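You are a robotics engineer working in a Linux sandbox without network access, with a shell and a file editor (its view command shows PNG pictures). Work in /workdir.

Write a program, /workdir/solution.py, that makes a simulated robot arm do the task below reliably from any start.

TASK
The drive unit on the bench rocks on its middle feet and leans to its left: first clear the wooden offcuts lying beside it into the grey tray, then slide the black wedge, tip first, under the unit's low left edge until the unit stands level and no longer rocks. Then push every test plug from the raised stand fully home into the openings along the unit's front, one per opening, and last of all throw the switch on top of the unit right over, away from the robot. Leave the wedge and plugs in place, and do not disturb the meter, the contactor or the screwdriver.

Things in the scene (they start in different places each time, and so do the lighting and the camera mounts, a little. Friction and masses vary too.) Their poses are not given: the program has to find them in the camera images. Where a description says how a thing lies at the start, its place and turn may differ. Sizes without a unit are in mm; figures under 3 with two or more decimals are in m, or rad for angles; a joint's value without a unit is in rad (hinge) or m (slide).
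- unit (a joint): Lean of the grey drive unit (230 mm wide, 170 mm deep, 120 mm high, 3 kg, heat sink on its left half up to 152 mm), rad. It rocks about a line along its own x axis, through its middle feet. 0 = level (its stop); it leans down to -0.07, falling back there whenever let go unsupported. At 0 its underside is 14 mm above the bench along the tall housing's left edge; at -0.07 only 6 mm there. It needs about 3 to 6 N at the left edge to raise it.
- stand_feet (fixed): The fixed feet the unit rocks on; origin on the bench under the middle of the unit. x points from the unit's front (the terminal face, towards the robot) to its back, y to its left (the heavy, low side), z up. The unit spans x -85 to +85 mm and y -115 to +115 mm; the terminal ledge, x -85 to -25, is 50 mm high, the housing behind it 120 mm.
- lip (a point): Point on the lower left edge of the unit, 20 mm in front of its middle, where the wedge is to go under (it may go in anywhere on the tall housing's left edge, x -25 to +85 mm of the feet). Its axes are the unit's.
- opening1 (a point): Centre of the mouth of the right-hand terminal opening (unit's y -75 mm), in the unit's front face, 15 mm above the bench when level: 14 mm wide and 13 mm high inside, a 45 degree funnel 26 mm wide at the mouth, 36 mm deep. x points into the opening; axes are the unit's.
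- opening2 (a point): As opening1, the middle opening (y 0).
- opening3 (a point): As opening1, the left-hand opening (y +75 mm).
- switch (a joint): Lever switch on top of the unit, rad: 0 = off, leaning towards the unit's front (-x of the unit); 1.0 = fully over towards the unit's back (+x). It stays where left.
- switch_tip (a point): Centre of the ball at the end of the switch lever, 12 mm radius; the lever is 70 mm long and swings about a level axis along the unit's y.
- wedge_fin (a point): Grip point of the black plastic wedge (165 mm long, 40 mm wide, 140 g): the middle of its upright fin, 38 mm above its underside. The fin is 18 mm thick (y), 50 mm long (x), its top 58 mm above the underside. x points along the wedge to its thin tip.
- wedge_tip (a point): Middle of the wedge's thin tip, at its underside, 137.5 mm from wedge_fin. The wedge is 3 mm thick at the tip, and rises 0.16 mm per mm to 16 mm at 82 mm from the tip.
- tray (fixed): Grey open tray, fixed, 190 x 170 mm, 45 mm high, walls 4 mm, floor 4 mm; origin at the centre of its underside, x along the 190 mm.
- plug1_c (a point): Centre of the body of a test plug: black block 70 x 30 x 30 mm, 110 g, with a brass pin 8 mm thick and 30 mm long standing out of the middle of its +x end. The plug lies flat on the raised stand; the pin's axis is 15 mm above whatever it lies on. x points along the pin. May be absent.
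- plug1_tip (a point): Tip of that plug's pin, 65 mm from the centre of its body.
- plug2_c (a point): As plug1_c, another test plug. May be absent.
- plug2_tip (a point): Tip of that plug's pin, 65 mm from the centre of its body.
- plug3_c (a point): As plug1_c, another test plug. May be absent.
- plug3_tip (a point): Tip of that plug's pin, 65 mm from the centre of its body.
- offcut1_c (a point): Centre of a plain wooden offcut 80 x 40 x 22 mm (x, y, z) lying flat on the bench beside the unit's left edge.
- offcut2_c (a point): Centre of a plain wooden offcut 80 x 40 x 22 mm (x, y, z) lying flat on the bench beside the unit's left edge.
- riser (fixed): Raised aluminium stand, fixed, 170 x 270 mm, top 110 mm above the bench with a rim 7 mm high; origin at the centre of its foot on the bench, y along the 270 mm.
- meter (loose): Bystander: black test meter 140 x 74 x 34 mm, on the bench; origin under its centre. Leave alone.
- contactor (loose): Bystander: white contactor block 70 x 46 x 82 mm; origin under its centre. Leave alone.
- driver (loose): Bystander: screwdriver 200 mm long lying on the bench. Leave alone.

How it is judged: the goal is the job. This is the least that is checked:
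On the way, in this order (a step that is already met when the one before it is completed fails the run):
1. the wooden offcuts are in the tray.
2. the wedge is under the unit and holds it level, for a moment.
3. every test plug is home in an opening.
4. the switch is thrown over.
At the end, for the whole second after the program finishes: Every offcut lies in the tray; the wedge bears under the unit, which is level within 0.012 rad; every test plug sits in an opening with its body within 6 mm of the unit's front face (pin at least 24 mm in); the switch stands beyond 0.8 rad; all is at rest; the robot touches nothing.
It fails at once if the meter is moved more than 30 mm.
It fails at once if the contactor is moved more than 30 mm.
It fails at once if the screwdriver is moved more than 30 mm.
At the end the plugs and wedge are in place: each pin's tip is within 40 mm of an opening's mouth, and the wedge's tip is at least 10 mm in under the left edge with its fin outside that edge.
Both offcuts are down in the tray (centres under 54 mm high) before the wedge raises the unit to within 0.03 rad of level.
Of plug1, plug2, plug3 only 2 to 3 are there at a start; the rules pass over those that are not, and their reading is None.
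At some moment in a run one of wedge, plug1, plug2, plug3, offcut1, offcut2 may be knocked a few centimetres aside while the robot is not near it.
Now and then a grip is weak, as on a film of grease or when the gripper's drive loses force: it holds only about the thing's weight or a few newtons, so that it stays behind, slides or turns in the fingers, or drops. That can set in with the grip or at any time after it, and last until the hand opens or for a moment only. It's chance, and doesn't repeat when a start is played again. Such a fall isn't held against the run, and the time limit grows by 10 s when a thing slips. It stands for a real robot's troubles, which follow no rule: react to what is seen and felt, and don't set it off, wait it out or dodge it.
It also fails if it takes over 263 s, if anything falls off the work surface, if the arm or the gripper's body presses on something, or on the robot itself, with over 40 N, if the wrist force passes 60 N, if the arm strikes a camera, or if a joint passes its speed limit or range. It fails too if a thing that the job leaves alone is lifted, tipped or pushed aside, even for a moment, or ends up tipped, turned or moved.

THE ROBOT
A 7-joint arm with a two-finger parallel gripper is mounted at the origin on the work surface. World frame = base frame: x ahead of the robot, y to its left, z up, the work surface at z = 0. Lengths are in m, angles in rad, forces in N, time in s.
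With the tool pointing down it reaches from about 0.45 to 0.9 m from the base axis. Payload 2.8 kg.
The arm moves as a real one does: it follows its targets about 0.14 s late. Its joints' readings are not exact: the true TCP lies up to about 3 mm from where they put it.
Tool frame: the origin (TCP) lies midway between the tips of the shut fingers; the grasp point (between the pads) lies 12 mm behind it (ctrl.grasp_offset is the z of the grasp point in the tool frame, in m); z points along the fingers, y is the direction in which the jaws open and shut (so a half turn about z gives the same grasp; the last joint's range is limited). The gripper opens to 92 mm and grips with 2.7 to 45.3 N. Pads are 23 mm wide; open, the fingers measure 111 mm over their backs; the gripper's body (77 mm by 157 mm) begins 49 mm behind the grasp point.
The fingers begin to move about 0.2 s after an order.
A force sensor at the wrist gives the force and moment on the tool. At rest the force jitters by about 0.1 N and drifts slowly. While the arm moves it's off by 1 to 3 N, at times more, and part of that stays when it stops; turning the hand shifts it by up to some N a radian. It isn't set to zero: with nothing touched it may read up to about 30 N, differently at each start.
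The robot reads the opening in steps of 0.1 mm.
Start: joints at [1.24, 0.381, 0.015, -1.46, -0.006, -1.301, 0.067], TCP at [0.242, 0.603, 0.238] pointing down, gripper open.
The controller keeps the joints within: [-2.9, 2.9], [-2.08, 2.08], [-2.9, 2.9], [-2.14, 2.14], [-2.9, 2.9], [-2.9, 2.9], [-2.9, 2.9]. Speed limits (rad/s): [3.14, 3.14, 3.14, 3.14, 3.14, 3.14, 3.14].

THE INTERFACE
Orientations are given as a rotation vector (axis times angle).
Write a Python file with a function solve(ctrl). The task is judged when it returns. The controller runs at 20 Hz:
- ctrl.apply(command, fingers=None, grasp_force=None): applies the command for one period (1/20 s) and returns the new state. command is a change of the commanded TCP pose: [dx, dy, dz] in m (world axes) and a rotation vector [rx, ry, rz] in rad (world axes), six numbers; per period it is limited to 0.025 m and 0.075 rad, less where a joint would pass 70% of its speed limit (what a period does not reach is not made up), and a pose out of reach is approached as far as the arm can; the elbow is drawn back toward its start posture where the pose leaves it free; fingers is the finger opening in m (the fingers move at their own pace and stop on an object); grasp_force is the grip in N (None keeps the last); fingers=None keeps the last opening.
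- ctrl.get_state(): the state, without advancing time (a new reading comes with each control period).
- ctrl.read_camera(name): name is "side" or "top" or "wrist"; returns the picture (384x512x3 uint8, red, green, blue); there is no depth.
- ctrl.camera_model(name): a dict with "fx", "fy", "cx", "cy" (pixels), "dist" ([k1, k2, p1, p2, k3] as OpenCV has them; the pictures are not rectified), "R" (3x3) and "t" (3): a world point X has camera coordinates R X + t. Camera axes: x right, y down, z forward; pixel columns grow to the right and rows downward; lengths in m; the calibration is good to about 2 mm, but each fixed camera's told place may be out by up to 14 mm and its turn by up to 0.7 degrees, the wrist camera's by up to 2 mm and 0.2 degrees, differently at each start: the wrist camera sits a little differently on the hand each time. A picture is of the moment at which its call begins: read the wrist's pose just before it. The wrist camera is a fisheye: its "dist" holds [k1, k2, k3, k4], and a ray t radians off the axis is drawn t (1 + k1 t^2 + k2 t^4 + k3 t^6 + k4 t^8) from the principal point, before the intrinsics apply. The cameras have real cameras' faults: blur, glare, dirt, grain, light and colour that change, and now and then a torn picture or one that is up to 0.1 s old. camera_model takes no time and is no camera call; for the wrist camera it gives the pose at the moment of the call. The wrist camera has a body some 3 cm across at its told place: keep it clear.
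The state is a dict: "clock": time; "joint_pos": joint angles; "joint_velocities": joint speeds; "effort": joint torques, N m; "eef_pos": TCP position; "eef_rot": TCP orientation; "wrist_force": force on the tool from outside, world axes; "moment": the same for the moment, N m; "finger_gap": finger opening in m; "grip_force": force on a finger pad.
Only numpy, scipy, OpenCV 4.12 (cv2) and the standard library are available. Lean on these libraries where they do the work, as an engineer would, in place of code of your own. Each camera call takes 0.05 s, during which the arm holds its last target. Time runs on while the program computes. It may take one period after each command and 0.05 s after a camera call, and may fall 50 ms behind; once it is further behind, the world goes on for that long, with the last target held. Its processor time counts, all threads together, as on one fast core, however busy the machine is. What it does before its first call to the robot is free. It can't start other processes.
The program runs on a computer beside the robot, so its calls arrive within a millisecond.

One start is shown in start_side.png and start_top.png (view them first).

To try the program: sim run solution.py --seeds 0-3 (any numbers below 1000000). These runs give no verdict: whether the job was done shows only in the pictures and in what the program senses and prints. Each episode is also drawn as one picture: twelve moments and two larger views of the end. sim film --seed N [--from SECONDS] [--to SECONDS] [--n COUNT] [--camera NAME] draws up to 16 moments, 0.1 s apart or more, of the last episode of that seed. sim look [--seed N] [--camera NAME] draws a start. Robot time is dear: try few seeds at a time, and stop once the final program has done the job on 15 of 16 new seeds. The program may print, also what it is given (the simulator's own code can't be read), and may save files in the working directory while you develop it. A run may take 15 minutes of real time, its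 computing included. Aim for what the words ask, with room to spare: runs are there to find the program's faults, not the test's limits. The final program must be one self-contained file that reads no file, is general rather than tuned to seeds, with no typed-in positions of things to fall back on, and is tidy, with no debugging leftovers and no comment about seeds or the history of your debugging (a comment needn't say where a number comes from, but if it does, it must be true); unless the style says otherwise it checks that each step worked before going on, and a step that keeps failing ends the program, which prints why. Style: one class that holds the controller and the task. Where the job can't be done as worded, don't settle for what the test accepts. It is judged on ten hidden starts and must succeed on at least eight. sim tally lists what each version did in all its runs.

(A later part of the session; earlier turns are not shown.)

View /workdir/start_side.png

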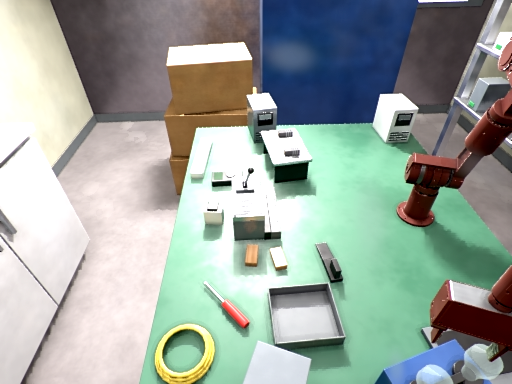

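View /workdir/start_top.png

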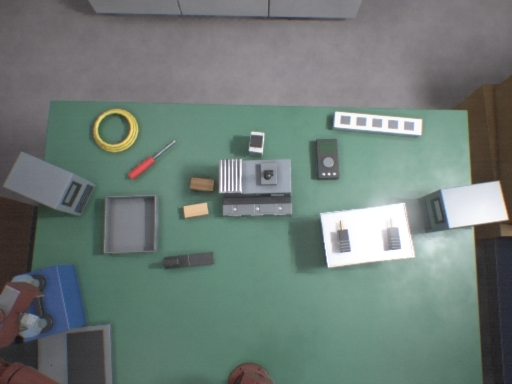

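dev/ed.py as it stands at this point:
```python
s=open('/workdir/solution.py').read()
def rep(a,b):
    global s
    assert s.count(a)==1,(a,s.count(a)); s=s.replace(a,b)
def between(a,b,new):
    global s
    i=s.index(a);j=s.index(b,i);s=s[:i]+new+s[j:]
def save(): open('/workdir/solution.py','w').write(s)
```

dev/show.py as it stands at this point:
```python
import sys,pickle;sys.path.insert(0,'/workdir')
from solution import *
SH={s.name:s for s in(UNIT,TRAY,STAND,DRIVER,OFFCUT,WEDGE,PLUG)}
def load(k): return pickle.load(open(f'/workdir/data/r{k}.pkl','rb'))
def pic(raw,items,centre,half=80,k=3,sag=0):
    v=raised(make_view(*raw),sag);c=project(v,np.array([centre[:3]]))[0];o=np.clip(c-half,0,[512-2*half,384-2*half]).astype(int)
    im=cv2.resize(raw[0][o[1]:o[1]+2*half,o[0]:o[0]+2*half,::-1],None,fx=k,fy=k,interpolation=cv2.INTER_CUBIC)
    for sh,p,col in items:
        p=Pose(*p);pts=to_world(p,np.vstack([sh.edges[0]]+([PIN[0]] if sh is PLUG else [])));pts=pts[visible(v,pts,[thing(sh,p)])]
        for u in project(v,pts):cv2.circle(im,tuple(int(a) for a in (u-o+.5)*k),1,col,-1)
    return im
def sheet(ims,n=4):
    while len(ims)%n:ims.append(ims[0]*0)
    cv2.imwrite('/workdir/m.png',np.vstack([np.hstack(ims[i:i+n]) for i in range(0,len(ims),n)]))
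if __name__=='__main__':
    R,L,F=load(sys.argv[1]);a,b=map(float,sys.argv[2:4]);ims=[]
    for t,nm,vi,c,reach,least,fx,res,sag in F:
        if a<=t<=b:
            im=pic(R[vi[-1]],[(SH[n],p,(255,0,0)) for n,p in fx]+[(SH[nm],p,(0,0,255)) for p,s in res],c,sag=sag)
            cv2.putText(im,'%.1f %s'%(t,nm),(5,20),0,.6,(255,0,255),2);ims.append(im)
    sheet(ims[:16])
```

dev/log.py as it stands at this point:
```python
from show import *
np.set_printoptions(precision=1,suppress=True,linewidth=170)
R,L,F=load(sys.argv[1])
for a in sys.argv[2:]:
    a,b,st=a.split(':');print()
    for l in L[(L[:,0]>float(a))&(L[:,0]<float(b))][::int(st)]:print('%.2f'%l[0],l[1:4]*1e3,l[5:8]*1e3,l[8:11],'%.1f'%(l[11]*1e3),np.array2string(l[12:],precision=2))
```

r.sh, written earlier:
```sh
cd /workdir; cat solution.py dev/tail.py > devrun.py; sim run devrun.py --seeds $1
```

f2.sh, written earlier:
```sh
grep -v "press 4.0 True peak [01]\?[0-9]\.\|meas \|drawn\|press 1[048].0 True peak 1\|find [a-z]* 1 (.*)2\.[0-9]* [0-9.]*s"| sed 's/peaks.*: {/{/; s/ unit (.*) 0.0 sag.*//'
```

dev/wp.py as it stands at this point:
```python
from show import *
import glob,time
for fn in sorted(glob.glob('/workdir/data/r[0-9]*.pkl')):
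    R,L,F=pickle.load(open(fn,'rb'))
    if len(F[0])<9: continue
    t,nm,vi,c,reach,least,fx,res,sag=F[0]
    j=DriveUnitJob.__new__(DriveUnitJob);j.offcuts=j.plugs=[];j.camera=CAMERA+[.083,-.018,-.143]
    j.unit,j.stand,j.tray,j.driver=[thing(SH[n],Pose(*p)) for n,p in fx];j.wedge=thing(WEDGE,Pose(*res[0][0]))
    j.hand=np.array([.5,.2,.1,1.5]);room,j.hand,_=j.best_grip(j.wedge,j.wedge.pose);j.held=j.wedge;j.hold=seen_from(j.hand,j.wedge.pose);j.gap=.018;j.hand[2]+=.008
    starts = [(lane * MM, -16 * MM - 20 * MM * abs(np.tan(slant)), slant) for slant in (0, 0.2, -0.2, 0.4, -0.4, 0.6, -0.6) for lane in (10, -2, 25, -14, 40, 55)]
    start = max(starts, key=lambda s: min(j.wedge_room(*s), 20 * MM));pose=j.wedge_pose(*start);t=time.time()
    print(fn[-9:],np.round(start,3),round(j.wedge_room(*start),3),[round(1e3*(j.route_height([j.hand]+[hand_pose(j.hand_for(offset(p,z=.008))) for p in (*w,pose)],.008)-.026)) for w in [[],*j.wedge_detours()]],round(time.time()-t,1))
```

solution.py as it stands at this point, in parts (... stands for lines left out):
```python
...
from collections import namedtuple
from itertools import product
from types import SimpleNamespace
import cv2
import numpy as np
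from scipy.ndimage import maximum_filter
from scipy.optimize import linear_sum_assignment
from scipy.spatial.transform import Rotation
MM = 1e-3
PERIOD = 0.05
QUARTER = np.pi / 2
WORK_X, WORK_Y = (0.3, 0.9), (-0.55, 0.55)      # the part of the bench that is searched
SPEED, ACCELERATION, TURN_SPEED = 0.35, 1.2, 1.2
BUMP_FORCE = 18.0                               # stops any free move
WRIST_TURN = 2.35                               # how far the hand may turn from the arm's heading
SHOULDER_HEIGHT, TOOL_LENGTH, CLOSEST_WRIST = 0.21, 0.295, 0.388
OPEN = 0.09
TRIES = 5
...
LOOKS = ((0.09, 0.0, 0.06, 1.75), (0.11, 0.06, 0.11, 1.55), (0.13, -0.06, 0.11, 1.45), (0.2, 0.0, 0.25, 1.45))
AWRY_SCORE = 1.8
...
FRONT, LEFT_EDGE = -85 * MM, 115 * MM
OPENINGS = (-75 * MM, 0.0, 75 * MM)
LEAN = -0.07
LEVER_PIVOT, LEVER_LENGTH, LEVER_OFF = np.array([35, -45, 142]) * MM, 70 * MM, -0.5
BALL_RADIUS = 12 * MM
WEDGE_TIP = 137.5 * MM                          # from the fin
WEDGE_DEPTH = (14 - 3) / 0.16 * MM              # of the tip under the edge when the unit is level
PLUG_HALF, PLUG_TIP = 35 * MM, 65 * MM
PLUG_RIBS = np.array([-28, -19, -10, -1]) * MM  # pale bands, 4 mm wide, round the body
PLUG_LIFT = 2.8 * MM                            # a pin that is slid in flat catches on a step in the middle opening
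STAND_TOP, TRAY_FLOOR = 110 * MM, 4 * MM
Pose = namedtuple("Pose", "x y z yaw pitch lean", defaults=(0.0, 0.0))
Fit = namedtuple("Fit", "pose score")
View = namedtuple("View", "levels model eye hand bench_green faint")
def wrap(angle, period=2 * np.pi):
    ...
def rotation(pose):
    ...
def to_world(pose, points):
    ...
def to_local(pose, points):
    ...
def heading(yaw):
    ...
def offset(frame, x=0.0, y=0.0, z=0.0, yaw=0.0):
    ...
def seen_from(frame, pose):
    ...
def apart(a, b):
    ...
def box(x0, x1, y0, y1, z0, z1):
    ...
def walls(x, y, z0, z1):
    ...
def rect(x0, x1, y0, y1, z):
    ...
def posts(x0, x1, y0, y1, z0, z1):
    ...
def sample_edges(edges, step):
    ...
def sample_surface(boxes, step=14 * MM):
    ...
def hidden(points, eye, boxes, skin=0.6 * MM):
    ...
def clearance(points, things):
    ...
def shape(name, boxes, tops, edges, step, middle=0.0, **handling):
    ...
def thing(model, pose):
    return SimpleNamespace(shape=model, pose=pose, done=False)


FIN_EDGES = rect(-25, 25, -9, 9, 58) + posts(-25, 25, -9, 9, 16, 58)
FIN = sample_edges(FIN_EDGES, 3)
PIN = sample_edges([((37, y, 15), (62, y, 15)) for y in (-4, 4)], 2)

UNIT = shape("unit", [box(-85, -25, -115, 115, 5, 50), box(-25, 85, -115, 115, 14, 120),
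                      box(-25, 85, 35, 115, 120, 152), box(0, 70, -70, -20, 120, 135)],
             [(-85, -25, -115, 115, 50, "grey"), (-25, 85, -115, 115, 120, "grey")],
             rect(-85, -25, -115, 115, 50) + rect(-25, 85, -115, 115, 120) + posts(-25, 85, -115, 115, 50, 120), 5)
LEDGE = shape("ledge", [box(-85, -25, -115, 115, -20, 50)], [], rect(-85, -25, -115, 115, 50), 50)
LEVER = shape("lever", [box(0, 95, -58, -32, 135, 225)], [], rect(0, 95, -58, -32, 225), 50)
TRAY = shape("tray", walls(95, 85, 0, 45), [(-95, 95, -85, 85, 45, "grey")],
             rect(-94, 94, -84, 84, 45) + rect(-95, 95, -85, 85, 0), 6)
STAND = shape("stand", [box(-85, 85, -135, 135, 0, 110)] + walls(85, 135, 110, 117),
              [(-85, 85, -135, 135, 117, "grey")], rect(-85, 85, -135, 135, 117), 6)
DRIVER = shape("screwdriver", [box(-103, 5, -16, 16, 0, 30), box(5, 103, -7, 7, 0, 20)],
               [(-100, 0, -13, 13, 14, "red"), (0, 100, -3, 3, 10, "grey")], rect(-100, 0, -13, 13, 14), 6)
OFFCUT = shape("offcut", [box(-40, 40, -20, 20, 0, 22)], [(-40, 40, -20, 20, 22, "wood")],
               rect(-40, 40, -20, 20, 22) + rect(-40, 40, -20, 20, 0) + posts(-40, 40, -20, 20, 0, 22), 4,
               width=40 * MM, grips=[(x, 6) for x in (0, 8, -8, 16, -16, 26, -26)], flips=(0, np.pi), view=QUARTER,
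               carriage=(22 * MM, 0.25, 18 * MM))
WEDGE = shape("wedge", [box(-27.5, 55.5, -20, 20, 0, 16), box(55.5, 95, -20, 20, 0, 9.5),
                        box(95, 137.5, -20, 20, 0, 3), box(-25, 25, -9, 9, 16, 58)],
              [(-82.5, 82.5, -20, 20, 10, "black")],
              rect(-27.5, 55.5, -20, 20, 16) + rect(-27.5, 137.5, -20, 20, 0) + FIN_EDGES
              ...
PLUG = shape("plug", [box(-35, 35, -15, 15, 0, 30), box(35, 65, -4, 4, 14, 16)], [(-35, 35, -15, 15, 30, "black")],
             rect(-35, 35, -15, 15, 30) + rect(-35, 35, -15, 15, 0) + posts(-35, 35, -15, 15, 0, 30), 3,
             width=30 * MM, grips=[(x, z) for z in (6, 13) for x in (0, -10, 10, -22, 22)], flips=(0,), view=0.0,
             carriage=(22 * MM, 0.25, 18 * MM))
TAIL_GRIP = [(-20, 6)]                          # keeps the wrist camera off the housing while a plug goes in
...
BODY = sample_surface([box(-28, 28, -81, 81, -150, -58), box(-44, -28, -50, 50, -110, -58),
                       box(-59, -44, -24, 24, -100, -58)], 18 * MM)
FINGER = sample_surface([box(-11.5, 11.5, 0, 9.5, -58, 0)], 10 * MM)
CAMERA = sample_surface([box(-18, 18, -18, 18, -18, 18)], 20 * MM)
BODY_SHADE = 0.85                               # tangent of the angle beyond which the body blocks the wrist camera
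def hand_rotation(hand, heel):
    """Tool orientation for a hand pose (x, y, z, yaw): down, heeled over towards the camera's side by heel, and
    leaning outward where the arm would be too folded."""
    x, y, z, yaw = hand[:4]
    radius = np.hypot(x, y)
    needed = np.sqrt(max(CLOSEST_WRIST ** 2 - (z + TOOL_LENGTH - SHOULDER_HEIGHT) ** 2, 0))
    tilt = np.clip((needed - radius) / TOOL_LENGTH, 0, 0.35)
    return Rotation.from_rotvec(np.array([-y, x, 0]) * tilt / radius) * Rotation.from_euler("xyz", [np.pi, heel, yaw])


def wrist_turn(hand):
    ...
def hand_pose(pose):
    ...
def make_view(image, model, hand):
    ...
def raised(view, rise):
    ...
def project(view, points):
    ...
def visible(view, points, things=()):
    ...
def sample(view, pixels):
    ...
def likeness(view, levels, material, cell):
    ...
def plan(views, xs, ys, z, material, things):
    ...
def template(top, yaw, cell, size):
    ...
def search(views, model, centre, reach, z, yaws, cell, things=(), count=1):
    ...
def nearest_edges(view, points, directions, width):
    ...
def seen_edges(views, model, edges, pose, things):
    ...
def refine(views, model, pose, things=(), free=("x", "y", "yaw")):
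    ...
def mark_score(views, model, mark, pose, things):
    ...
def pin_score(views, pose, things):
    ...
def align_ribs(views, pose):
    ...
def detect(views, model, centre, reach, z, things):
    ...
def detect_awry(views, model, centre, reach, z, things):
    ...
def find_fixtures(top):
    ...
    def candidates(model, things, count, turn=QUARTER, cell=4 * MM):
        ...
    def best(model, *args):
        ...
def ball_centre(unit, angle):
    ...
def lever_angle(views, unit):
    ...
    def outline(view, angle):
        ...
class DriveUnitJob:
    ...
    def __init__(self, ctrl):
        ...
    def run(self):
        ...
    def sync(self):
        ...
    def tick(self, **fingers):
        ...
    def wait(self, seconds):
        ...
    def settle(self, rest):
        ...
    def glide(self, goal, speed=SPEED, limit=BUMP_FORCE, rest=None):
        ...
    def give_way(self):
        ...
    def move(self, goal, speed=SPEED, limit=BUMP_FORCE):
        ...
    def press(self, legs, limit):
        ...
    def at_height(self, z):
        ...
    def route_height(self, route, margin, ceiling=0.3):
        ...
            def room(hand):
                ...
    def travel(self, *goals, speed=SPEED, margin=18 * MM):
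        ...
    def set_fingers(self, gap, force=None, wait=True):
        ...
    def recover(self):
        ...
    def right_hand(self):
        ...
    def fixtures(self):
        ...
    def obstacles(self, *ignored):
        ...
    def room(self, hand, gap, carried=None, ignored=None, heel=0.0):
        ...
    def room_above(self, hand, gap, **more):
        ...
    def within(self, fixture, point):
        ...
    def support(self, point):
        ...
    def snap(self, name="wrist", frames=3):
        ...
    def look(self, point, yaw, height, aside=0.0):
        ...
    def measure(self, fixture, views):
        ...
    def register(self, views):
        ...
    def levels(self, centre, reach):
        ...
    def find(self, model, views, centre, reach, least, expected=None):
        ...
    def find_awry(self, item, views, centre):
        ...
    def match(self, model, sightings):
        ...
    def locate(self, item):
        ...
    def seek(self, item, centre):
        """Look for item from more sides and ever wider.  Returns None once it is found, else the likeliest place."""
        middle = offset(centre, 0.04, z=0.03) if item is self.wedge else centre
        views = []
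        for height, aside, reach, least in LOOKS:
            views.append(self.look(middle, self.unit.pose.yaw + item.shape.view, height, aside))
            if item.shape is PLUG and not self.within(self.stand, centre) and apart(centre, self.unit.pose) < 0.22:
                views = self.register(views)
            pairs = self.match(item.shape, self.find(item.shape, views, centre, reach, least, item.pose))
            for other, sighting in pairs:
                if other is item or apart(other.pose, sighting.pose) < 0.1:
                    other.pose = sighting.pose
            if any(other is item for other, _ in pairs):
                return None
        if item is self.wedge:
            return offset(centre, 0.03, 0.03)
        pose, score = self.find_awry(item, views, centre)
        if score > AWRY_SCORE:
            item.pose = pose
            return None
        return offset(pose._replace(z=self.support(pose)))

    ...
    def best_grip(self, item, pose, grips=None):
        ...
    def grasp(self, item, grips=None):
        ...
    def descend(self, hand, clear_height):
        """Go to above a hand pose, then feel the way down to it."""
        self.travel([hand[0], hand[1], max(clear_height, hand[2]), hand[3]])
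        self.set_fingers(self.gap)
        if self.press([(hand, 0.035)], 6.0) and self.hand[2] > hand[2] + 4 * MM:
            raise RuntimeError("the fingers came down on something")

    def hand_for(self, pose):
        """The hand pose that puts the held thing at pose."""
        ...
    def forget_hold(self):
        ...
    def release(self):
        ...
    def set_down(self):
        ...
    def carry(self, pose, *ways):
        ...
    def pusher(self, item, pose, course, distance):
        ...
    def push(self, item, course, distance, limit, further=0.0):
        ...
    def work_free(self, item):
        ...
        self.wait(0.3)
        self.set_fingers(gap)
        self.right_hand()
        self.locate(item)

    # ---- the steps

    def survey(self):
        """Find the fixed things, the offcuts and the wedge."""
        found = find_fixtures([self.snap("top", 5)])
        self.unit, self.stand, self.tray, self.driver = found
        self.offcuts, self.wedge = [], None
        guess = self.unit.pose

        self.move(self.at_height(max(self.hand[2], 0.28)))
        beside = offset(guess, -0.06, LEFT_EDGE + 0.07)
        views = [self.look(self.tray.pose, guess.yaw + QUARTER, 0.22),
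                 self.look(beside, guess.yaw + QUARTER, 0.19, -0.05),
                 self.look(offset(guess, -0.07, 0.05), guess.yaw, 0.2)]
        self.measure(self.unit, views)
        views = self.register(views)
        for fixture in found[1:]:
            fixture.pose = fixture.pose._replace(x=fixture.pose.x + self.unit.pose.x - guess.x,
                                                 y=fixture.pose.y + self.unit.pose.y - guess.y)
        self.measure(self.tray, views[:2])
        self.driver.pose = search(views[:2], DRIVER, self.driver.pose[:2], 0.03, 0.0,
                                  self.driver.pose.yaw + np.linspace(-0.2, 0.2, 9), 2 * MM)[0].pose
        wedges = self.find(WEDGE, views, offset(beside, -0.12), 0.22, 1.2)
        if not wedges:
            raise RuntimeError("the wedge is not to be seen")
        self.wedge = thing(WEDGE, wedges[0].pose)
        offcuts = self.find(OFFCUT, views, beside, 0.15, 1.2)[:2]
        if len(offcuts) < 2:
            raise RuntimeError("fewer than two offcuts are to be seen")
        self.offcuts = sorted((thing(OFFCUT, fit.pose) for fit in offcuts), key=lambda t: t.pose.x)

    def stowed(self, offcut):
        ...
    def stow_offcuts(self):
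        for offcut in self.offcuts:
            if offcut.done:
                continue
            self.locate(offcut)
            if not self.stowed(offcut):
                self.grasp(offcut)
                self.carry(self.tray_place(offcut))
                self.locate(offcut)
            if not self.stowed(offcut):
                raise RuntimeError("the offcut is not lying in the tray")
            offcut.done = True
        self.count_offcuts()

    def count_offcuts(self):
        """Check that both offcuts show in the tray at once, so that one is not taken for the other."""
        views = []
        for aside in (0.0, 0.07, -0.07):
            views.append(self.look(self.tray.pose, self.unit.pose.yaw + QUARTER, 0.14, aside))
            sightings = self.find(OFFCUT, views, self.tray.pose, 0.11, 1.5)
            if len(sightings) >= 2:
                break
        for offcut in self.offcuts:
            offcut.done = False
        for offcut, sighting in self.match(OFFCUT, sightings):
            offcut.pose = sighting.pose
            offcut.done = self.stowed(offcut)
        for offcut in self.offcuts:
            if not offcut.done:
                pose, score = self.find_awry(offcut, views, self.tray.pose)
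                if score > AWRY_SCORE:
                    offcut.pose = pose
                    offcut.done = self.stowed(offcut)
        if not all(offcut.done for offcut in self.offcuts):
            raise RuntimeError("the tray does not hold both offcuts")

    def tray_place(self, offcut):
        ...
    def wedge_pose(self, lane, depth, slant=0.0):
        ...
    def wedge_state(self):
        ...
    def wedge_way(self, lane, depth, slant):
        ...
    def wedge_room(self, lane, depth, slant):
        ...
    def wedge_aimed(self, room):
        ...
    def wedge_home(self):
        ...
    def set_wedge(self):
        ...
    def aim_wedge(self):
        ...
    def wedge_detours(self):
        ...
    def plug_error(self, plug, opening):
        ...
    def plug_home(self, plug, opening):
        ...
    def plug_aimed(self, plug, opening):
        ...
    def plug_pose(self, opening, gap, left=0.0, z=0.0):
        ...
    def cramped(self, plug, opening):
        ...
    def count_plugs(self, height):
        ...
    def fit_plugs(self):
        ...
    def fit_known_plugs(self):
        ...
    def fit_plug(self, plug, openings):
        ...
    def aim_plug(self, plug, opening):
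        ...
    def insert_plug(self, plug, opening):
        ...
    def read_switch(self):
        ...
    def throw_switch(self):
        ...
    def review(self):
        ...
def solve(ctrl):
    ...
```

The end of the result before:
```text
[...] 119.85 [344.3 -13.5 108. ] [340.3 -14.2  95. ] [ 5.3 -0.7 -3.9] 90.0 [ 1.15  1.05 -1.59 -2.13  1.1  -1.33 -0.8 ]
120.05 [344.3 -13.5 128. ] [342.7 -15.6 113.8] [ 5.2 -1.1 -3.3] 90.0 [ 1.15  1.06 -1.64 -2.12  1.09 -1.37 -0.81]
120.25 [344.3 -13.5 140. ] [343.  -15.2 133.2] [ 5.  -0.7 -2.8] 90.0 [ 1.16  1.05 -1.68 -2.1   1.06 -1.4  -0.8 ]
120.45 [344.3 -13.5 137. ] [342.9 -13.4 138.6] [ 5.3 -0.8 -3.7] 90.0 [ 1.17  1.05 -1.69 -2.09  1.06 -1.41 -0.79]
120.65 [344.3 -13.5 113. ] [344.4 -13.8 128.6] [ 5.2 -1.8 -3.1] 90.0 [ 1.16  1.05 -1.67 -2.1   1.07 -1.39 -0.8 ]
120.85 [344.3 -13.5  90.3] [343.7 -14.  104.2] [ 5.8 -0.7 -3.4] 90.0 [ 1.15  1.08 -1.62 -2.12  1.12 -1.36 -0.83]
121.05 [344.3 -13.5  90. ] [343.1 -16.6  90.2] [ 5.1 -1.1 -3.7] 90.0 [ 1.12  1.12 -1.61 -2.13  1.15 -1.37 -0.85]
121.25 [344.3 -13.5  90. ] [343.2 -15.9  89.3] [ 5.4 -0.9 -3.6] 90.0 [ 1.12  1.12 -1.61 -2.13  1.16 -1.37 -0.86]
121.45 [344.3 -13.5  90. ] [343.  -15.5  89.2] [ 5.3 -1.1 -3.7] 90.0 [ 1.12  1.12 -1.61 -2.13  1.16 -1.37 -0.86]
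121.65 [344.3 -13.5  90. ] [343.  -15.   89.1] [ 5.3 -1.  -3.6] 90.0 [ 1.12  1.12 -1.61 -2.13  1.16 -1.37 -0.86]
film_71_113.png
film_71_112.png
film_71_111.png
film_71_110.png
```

```bash
cd /workdir/dev && python3 - <<'E'
from ed import *
rep('''    needed = np.sqrt(max(CLOSEST_WRIST ** 2 - ''','''    closest = CLOSEST_WRIST + np.interp(z, (0.05, 0.09), (0.0, 0.03))      # no more lean than it must when gripping
    needed = np.sqrt(max(closest ** 2 - ''')
save()
E
cd ..; grep -n "closest" solution.py; sh r.sh 112 | sh f2.sh | grep -v "find [a-z]* [0-9] .*[2]\.[0-9][0-9] "; python3 - <<'E'
import pickle,numpy as np
R,L,F=pickle.load(open('/workdir/data/r52823.pkl','rb'));print(L[:,12:].min(0).round(2),L[:,12:].max(0).round(2))
E
```

```text
217:    closest = CLOSEST_WRIST + np.interp(z, (0.05, 0.09), (0.0, 0.03))      # no more lean than it must when gripping
218:    needed = np.sqrt(max(closest ** 2 - (z + TOOL_LENGTH - SHOULDER_HEIGHT) ** 2, 0))
seed 112: ran (145.46 s, 8.61 s of it while the program computed)
  {'wrist_N': 18.91, 'joint_speed': 0.54}
  printed:
     35.7  wedge [-0.1855  0.099   0.3446]
     46.6  wedge [ 0.0129 -0.0171  0.0023]
     55.7 find wedge 1 (595.6 219.8 0 4.609)1.73 0.2s
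     55.7  wedge [0.014  0.0651 0.0038]
     73.6  plug err [ 0.0388 -0.0036 -0.015 ]
     80.7 find plug 1 (451.1 123.1 0 6.208)1.89 0.2s
     80.7  plug err [0.     0.0011 0.0311]
     93.3 press 4.0 True peak 23.1
     95.3  plug err [ 0.0383 -0.0015  0.0083]
    102.4 find plug 1 (441.5 49.6 0 6.179)1.97 0.2s
    102.4  plug err [ 0.0014 -0.0016  0.0071]
    115.0 press 4.0 True peak 22.5
    117.0  plug err [ 0.0378 -0.001   0.0168]
    124.2 find plug 1 (433.4 -23.6 0 6.188)1.96 0.2s
    124.2  plug err [ 0.0002 -0.0012  0.019 ]
    132.1 switch 1.02
    137.2 find wedge 1 (594.9 220.2 0 4.617)1.75 0.2s
    137.2  wedge [0.0139 0.0693 0.018 ]
    140.4  plug err [ 0.0012 -0.0004  0.0088]
    141.8 find plug 1 (451.3 122.8 0 6.204)1.93 0.2s
    141.8  plug err [-0.0004  0.0007  0.0258]
    143.8 find plug 1 (433.5 -24.1 0 6.198)1.95 0.2s
    143.8  plug err [0.0018 0.0001 0.0219]
    Job done after 144 s.
    key 52823
1 run
[-0.58 -0.04 -1.62 -2.13 -0.05 -1.38 -1.35] [ 1.48  0.91  0.19 -1.4   1.06 -0.69  0.5 ]
```

```bash
cd /workdir && sed -n 487,512p solution.py; grep -n "def survey" -A10 solution.py; awk 'length>120' solution.py; md5sum solution.py; sim run solution.py --seeds 200-203
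```

```text
    return fits


def find_fixtures(top):
    """The unit, the stand, the tray and the screwdriver in the top camera's pictures."""
    centre, reach = np.mean([WORK_X, WORK_Y], 1), np.ptp([WORK_X, WORK_Y], axis=1) / 2

    def candidates(model, things, count, turn=QUARTER, cell=4 * MM):
        for guess in search(top, model, centre, reach, 0.0, np.arange(-turn, turn, 0.105), cell, things, count):
            pose, score = refine(top, model, guess.pose._replace(lean=LEAN * (model is UNIT)))
            yield Fit(pose, guess.score + score)

    def best(model, *args):
        return thing(model, max(candidates(model, *args), key=lambda fit: fit.score).pose)

    unit = best(UNIT, [], 3)
    # The stand and the tray look alike from above, so they are chosen as a pair.
    pairs = product(candidates(STAND, [unit], 8), candidates(TRAY, [unit], 30))
    stand, tray = max(pairs, key=lambda pair: (apart(pair[0].pose, pair[1].pose) > 0.2, pair[0].score + pair[1].score))
    found = [unit, thing(STAND, stand.pose), thing(TRAY, tray.pose)]
    return [*found, best(DRIVER, found, 1, np.pi, 3 * MM)]


def ball_centre(unit, angle):
    tilt = angle + LEVER_OFF
    return to_world(unit, LEVER_PIVOT + LEVER_LENGTH * np.array([np.sin(tilt), 0, np.cos(tilt)]))
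983:    def survey(self):
984-        """Find the fixed things, the offcuts and the wedge."""
985-        found = find_fixtures([self.snap("top", 5)])
986-        self.unit, self.stand, self.tray, self.driver = found
987-        self.offcuts, self.wedge = [], None
988-        guess = self.unit.pose
989-
990-        self.move(self.at_height(max(self.hand[2], 0.28)))
991-        beside = offset(guess, -0.06, LEFT_EDGE + 0.07)
992-        views = [self.look(self.tray.pose, guess.yaw + QUARTER, 0.22),
993-                 self.look(beside, guess.yaw + QUARTER, 0.19, -0.05),
289ed7dad5547537016772d616db3f30  solution.py
seed 200: ran (136.69 s, 9.94 s of it while the program computed)
  peaks (forces smoothed over 0.04 s; joint_speed as a share of its limit): {'wrist_N': 18.89, 'joint_speed': 0.47}
  printed:
    28 s, stow_offcuts: the offcut slipped out of the fingers
    Job done after 135 s.
seed 201: ran (122.42 s, 8.12 s of it while the program computed)
  peaks (forces smoothed over 0.04 s; joint_speed as a share of its limit): {'wrist_N': 18.32, 'joint_speed': 0.55}
  printed:
    Job done after 121 s.
seed 202: ran (121.87 s, 8.52 s of it while the program computed)
  peaks (forces smoothed over 0.04 s; joint_speed as a share of its limit): {'wrist_N': 18.82, 'joint_speed': 0.46}
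  printed:
    Job done after 120 s.
seed 203: ran (137.55 s, 8.05 s of it while the program computed)
  peaks (forces smoothed over 0.04 s; joint_speed as a share of its limit): {'wrist_N': 18.26, 'joint_speed': 0.36}
  printed:
    Job done after 136 s.
seed 200 drawn, picture: /workdir/pics/film_76_200.png
seed 201 drawn, picture: /workdir/pics/film_76_201.png
seed 202 drawn, picture: /workdir/pics/film_76_202.png
seed 203 drawn, picture: /workdir/pics/film_76_203.png
4 run
```

```bash
cd /workdir && sim run solution.py --seeds 204-207
```

```text
seed 204: ran (145.03 s, 8.33 s of it while the program computed)
  peaks (forces smoothed over 0.04 s; joint_speed as a share of its limit): {'wrist_N': 18.55, 'joint_speed': 0.56}
  printed:
    Job done after 143 s.
seed 205: ran (35.93 s, 4.12 s of it while the program computed)
  peaks (forces smoothed over 0.04 s; joint_speed as a share of its limit): {'wrist_N': 18.78, 'joint_speed': 0.37}
  printed:
    16 s, stow_offcuts: the fingers came down on something
    20 s, stow_offcuts: the fingers came down on something
    25 s, stow_offcuts: the fingers came down on something
    29 s, stow_offcuts: the fingers came down on something
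    34 s, stow_offcuts: the fingers came down on something
    Stopped: stow_offcuts failed 5 times.
seed 206: ran (152.61 s, 8.81 s of it while the program computed)
  peaks (forces smoothed over 0.04 s; joint_speed as a share of its limit): {'wrist_N': 18.59, 'joint_speed': 0.4}
  printed:
    Job done after 151 s.
seed 207: ran (121.71 s, 9.06 s of it while the program computed)
  peaks (forces smoothed over 0.04 s; joint_speed as a share of its limit): {'wrist_N': 18.0, 'joint_speed': 0.36}
  printed:
    Job done after 120 s.
seed 204 drawn, picture: /workdir/pics/film_80_204.png
seed 205 drawn, picture: /workdir/pics/film_80_205.png
seed 206 drawn, picture: /workdir/pics/film_80_206.png
seed 207 drawn, picture: /workdir/pics/film_80_207.png
4 run
```

View /workdir/pics/film_80_205.png

```bash
cd /workdir && cat > dev/w3.py <<'E'

def _run(s):
    s.survey()
    try: s.stow_offcuts()
    except RuntimeError as e: s.say(e)
Dev.run=_run
E
cat solution.py dev/tail.py dev/w3.py > devrun.py; sim run devrun.py --seeds 205 | tee /tmp/o; k=$(grep -o "key [0-9]*" /tmp/o | cut -d' ' -f2); python3 dev/show.py $k 0 30; python3 dev/log.py $k 13:17:2 | cut -c1-80
```

View /workdir/m.png

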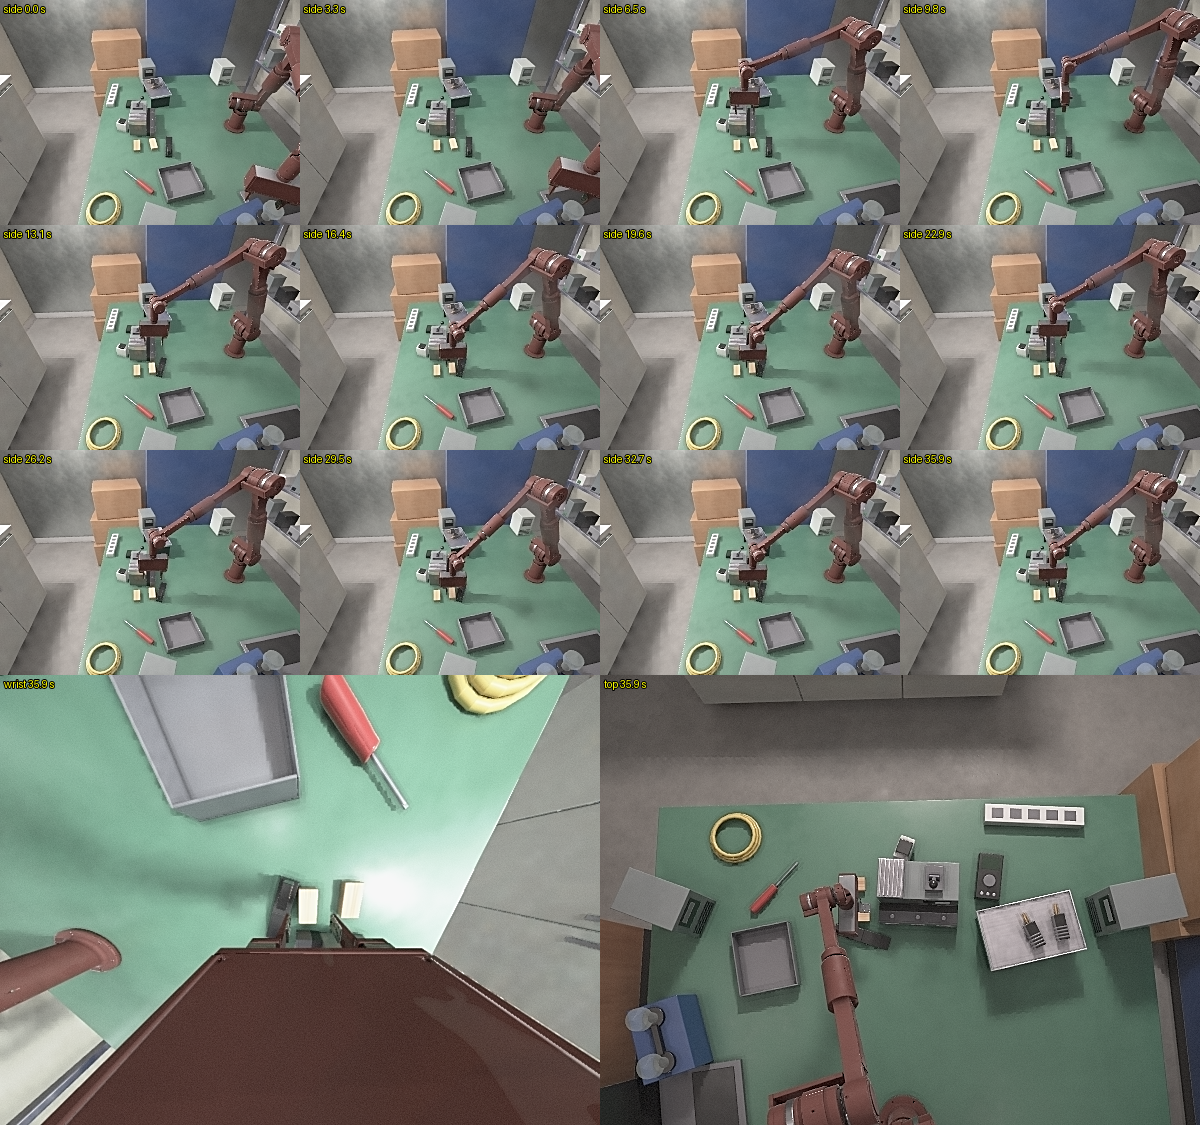

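```text
seed 205: ran (17.4 s, 3.85 s of it while the program computed)
  peaks (forces smoothed over 0.04 s; joint_speed as a share of its limit): {'wrist_N': 18.64, 'joint_speed': 0.37}
  printed:
      9.8 meas unit (634.6 -62.3 0 -0.053)
      9.8 meas tray (458.5 393.5 0 0.179)
      9.8 find wedge 3 (489.4 205.7 0 4.556)2.27 0.7s
      9.8 find offcut 3 (578.6 133.8 0 1.739)2.27 (678.6 141.0 0 1.579)2.25 0.3s
     13.6 find offcut 1 (583.5 129.0 0 1.556)2.63 0.1s
     16.1 press 6.0 True peak 20.7
     16.1 the fingers came down on something
    key 24864
seed 205 drawn, picture: /workdir/pics/film_81_205.png
1 run

13.03 [575.7  79.8 167.2] [577.5  81.3 187.3] [ 2.9 -1.5 -1.8] 90.0 [ 0.2   0.28
13.12 [575.7  79.8 165. ] [577.1  80.9 173. ] [ 3.1 -1.6 -3.4] 90.0 [ 0.2   0.3 
13.22 [575.7  79.8 165. ] [575.5  79.1 166.8] [ 1.5 -2.2 -2.5] 90.0 [ 0.2   0.3 
13.32 [575.7  79.8 165. ] [576.2  77.9 165.7] [ 2.7 -1.4 -2.4] 90.0 [ 0.2   0.3 
13.43 [575.7  79.8 165. ] [576.5  76.9 165.5] [ 2.6 -1.8 -2.3] 90.0 [ 0.2   0.3 
13.53 [575.7  79.8 165. ] [576.4  77.8 165.4] [ 2.5 -1.4 -2.3] 90.0 [ 0.2   0.3 
13.85 [575.7  79.8 165. ] [576.2  79.5 165.1] [ 2.6 -1.5 -2.3] 90.0 [ 0.21  0.31
13.95 [576.2  82.8 165. ] [576.1  79.6 165.1] [ 2.5 -1.7 -2.3] 90.0 [ 0.21  0.31
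14.05 [578.5  97.6 165. ] [575.7  81.8 164.2] [ 2.5 -2.3 -2.2] 84.4 [ 0.21  0.31
14.15 [581.9 118.8 165. ] [577.5  90.5 163.9] [ 2.  -3.5 -3.1] 66.2 [ 0.23  0.31
14.25 [583.5 129.  165. ] [580.8 111.7 164.2] [ 2.3 -0.7 -2.2] 62.5 [ 0.25  0.32
14.35 [583.5 129.  156. ] [583.5 129.2 163.9] [ 2.9 -0.3 -2.3] 62.1 [ 0.26  0.33
14.45 [583.5 129.  135. ] [584.  131.4 158.2] [ 2.  -1.2 -1.2] 62.1 [ 0.27  0.34
14.55 [583.5 129.  102.5] [586.3 132.3 140.7] [ 2.5 -0.9 -1.3] 62.0 [ 0.27  0.36
14.65 [583.5 129.   69.3] [586.8 132.2 112.1] [ 2.8 -1.7 -1.7] 62.0 [ 0.27  0.39
14.75 [583.5 129.   45.2] [585.8 131.8  80.1] [ 1.6 -2.2 -3.3] 62.0 [ 0.27  0.42
14.85 [583.5 129.   31.3] [584.4 131.2  53.9] [ 2.6 -1.4 -2.9] 62.0 [ 0.27  0.46
14.95 [583.5 129.   30. ] [584.1 130.5  37.5] [ 2.7 -1.8 -3.5] 62.0 [ 0.27  0.48
15.05 [583.5 129.   30. ] [584.4 129.1  32. ] [ 2.7 -1.2 -2.5] 62.0 [ 0.27  0.49
15.15 [583.5 129.   30. ] [585.  127.7  31.1] [ 2.8 -1.8 -2.5] 62.0 [ 0.27  0.49
15.25 [583.5 129.   30. ] [584.9 127.9  30.9] [ 2.7 -1.5 -2.3] 62.0 [ 0.27  0.49
15.35 [583.5 129.   28.2] [584.6 128.3  30.7] [ 2.5 -1.6 -2.3] 62.0 [ 0.28  0.49
15.45 [583.5 129.   24.7] [584.5 128.6  29.2] [ 2.3 -1.6 -2.2] 62.0 [ 0.28  0.49
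15.55 [583.5 129.   21.2] [584.2 128.7  26. ] [ 2.5 -1.1 -2.5] 62.0 [ 0.28  0.49
15.65 [583.5 129.   17.8] [584.  128.8  22.4] [ 2.5 -1.5 -2.6] 62.0 [ 0.28  0.5 
15.75 [583.5 129.   14.2] [584.  128.8  18.8] [ 2.5 -1.4 -2.4] 62.0 [ 0.28  0.5 
15.85 [583.5 129.   10.7] [584.  128.8  15.3] [ 2.5 -1.4 -2.4] 62.0 [ 0.28  0.51
15.95 [584.1 128.7  15.5] [584.1 128.8  15. ] [-1.7 -2.8 17.8] 62.1 [ 0.28  0.51
16.05 [584.1 128.7  15.5] [584.  128.8  15.1] [ 0.  -2.  10.4] 62.1 [ 0.28  0.51
```

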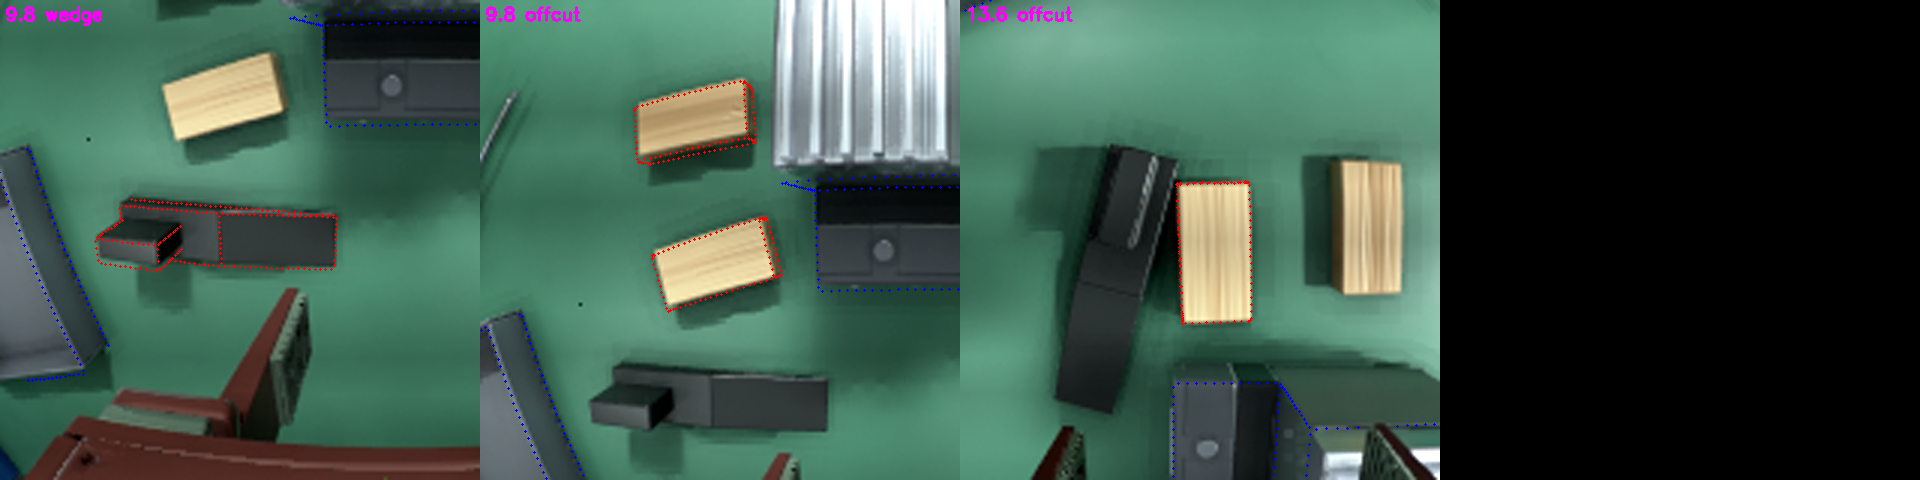

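```bash
cd /workdir/dev && python3 - <<'E'
from ed import *
rep('''            if any(other is item for other, _ in pairs):
                return None
''','''            if any(other is item for other, _ in pairs):
                if item.shape is OFFCUT and not self.stowed(item) and apart(item.pose, self.wedge.pose) < 0.2:
                    for sighting in self.find(WEDGE, views, self.wedge.pose, 0.08, 1.75)[:1]:
                        self.wedge.pose = sighting.pose
                return None
''')
rep('''hand[2] + 4 * MM:
            raise RuntimeError("the fingers came down on something")''','''hand[2] + 4 * MM:
            for other in (*self.offcuts, *self.plugs, self.wedge):      # a neighbour may have been knocked
                if apart(other.pose, hand) < 0.15:
                    self.locate(other)
            raise RuntimeError("the fingers came down on something")''')
save()
E
cat > knock.py <<'E'
import sys,glob,pickle,time; sys.path.insert(0,'/workdir')
from solution import *
class Go(Exception): pass
class J(DriveUnitJob):
    def set_fingers(s,*a,**k): raise Go
rng=np.random.default_rng(1);seen=set();tot={}
for f in sorted(glob.glob('/workdir/data/r[0-9]*.pkl')):
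    R,L,F=pickle.load(open(f,'rb'))
    fx=dict(F[0][6]); 
    if 'screwdriver' not in fx or len(F)<2 or len(F[1][7])<2: continue
    j=J.__new__(J);j.heel=0;j.gap=OPEN;j.held=None;j.plugs=[]
    im,m,h=R[1]; j.camera=CAMERA+(-np.asarray(m['R']).T@m['t']-h[0])@h[1]
    j.unit,j.tray,j.stand,j.driver=(thing(s,Pose(*fx[s.name])) for s in (UNIT,TRAY,STAND,DRIVER))
    for n in range(int(sys.argv[1])):
        j.wedge=thing(WEDGE,Pose(*F[0][7][0][0]));j.offcuts=sorted((thing(OFFCUT,Pose(*p)) for p,s in F[1][7][:2]),key=lambda t:t.pose.x)
        j.hand=np.array([.55,.1,.16,j.unit.pose.yaw+QUARTER])
        k=rng.integers(3);it=[j.wedge,*j.offcuts][k];p0=it.pose
        d=heading(rng.uniform(0,7))*rng.uniform(.02,.06);dy=rng.uniform(-.4,.4)
        for a in np.linspace(0,1,30):
            p=Pose(*(p0[:3]+d*a),p0.yaw+dy*a)
            if clearance(to_world(offset(p,z=.003),it.shape.surface),j.obstacles(it))<0: break
            it.pose=p
        res=[]
        for o in list(j.offcuts):
            r=j.best_grip(o,o.pose)[0]
            if r>=0: res.append('ok')
            else:
                try: j.work_free(o); res.append('tight' if r>-.004 else 'STUCK')
                except Go: res.append('drag')
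                if res[-1]!='drag':
                    w=j.wedge;j.wedge=None;r2=j.best_grip(o,o.pose)[0];j.wedge=w
                    print(f[-10:],'knocked',k,'offcut',len(res),res[-1],'%.1f'%(r*1e3),'no wedge %.1f'%(r2*1e3),'other %.1f'%(j.best_grip(j.offcuts[-1],j.offcuts[-1].pose)[0]*1e3),np.round(seen_from(j.unit.pose,o.pose)[:4],3))
            j.offcuts=j.offcuts[1:]
        r=j.best_grip(j.wedge,j.wedge.pose)[0]
        res.append('w ok' if r>0 else 'w BAD')
        tot[(k,*res)]=tot.get((k,*res),0)+1
for k in sorted(tot): print(k,tot[k])
E
time python3 knock.py 25
```

```text
r11703.pkl knocked 2 offcut 2 tight -0.6 no wedge -0.6 other -0.6 [0.024 0.157 0.    1.574]
r11703.pkl knocked 1 offcut 1 STUCK -6.3 no wedge -6.3 other 4.6 [-0.017  0.173  0.     1.531]
r14130.pkl knocked 2 offcut 2 tight -0.4 no wedge -0.4 other -0.4 [0.038 0.161 0.    1.384]
r14130.pkl knocked 2 offcut 2 tight -3.0 no wedge -3.0 other -3.0 [0.05  0.162 0.    1.169]
r14130.pkl knocked 2 offcut 2 tight -1.1 no wedge -1.1 other -1.1 [0.014 0.16  0.    1.438]
r17337.pkl knocked 1 offcut 1 tight -2.9 no wedge -2.9 other -3.3 [-0.026  0.18   0.     1.699]
r25809.pkl knocked 2 offcut 2 tight -0.4 no wedge -0.4 other -0.4 [0.02  0.158 0.    1.544]
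r41634.pkl knocked 1 offcut 1 STUCK -6.3 no wedge -6.3 other -1.5 [-0.018  0.164  0.     1.769]
r44811.pkl knocked 2 offcut 2 tight -0.2 no wedge -0.2 other -0.2 [0.022 0.16  0.    1.483]
r52823.pkl knocked 2 offcut 2 tight -1.4 no wedge -1.4 other -1.4 [0.027 0.162 0.    1.833]
/r6157.pkl knocked 1 offcut 1 tight -2.0 no wedge -2.0 other 10.3 [-0.037  0.16   0.     1.349]
r67339.pkl knocked 2 offcut 2 tight -2.6 no wedge -2.6 other -2.6 [0.021 0.162 0.    1.204]
r69006.pkl knocked 2 offcut 2 tight -1.6 no wedge -1.6 other -1.6 [-0.012  0.162  0.     1.912]
r69006.pkl knocked 2 offcut 2 tight -0.3 no wedge -0.3 other -0.3 [0.033 0.162 0.    1.357]
r75565.pkl knocked 1 offcut 1 STUCK -5.6 no wedge -5.6 other -4.9 [-0.021  0.186  0.     1.653]
r75565.pkl knocked 1 offcut 1 tight -0.1 no wedge -0.1 other 4.1 [-0.037  0.16   0.     1.484]
r77095.pkl knocked 2 offcut 2 tight -1.0 no wedge -1.0 other -1.0 [0.049 0.158 0.    1.602]
r78292.pkl knocked 2 offcut 2 tight -1.7 no wedge -1.7 other -1.7 [0.038 0.16  0.    1.761]
r78292.pkl knocked 2 offcut 2 tight -2.2 no wedge -2.2 other -2.2 [-0.005  0.161  0.     1.862]
r78292.pkl knocked 2 offcut 2 tight -1.3 no wedge -1.3 other -1.3 [-1.000e-03  1.590e-01  0.000e+00  1.674e+00]
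r78292.pkl knocked 2 offcut 2 tight -3.4 no wedge -3.4 other -3.4 [-0.003  0.162  0.     2.032]
r78296.pkl knocked 2 offcut 2 tight -0.4 no wedge -0.4 other -0.4 [0.053 0.159 0.    1.525]
(np.int64(0), 'drag', 'ok', 'w ok') 6
(np.int64(0), 'ok', 'ok', 'w ok') 187
(np.int64(1), 'STUCK', 'ok', 'w ok') 3
(np.int64(1), 'drag', 'ok', 'w ok') 18
(np.int64(1), 'ok', 'ok', 'w ok') 174
(np.int64(1), 'tight', 'ok', 'w ok') 3
(np.int64(2), 'drag', 'ok', 'w ok') 7
(np.int64(2), 'ok', 'ok', 'w ok') 186
(np.int64(2), 'ok', 'tight', 'w ok') 16

real	0m25.039s
user	0m25.218s
sys	0m0.282s
```

```bash
cd /workdir/dev && python3 - <<'E'
from ed import *
rep('''               width=40 * MM, grips=[(x, 6) for x in (0, 8, -8, 16, -16, 26, -26)], flips=(0, np.pi), view=QUARTER,
               carriage=(22 * MM, 0.25, 18 * MM))''','''               width=40 * MM, grips=[(x, 6) for x in (0, 8, -8, 16, -16, 26, -26, 33, -33)], flips=(0, np.pi),
               view=QUARTER, carriage=(22 * MM, 0.25, 18 * MM))''')
rep('''        for offcut in self.offcuts:
            if offcut.done:
                continue
''','''        loose = [offcut for offcut in self.offcuts if not offcut.done]
        for offcut in sorted(loose, key=lambda o: self.best_grip(o, o.pose)[0] < 0):      # one that is hemmed in goes last
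''')
rep("[0] < 0):      # one that is hemmed in goes last","[0] < 0):      # a hemmed-in one last")
save()
E
python3 knock.py 25; cd ..; awk 'length>120' solution.py; sh r.sh 205 | sh f2.sh | grep -v "find [a-z]* [0-9] .*[2]\.[0-9][0-9] "
```

```text
r11703.pkl knocked 1 offcut 1 STUCK -6.3 no wedge -6.3 other 4.6 [-0.017  0.173  0.     1.531]
r17337.pkl knocked 1 offcut 1 tight -2.9 no wedge -2.9 other 1.1 [-0.026  0.18   0.     1.699]
r41634.pkl knocked 1 offcut 1 STUCK -6.3 no wedge -6.3 other 5.5 [-0.018  0.164  0.     1.769]
r75565.pkl knocked 1 offcut 1 STUCK -5.6 no wedge -5.6 other 2.0 [-0.021  0.186  0.     1.653]
(np.int64(0), 'drag', 'ok', 'w ok') 2
(np.int64(0), 'ok', 'ok', 'w ok') 191
(np.int64(1), 'STUCK', 'ok', 'w ok') 3
(np.int64(1), 'drag', 'ok', 'w ok') 14
(np.int64(1), 'ok', 'ok', 'w ok') 180
(np.int64(1), 'tight', 'ok', 'w ok') 1
(np.int64(2), 'drag', 'ok', 'w ok') 4
(np.int64(2), 'ok', 'ok', 'w ok') 205
seed 205: ran (122.69 s, 8.99 s of it while the program computed)
  {'wrist_N': 18.74, 'joint_speed': 0.4}
  printed:
     25.1 find wedge 1 (534.9 164.4 0 4.439)1.94 0.3s
     37.2  wedge [-0.1363  0.0286 -0.2615]
     46.6  wedge [ 0.0131 -0.0187  0.0419]
     56.1 find wedge 1 (654.4 122.5 0 4.677)1.85 0.2s
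     56.1  wedge [0.0113 0.0669 0.0163]
     72.5  plug err [ 0.0424 -0.0027 -0.0001]
     79.8  plug err [ 0.0011 -0.0016 -0.0151]
     92.8  plug err [ 0.0385  0.0006 -0.0029]
     99.7  plug err [ 0.0014 -0.0007 -0.0094]
    103.5 find plug 2  0.8s
    111.3 switch 1.0000000000000002
    116.8 find wedge 1 (654.0 121.9 0 4.681)1.83 0.2s
    116.8  wedge [0.0058 0.0686 0.0429]
    119.8  plug err [ 0.0009 -0.0006 -0.0062]
    121.1  plug err [ 0.0009 -0.0001 -0.0027]
    Job done after 121 s.
    key 24864
1 run
```

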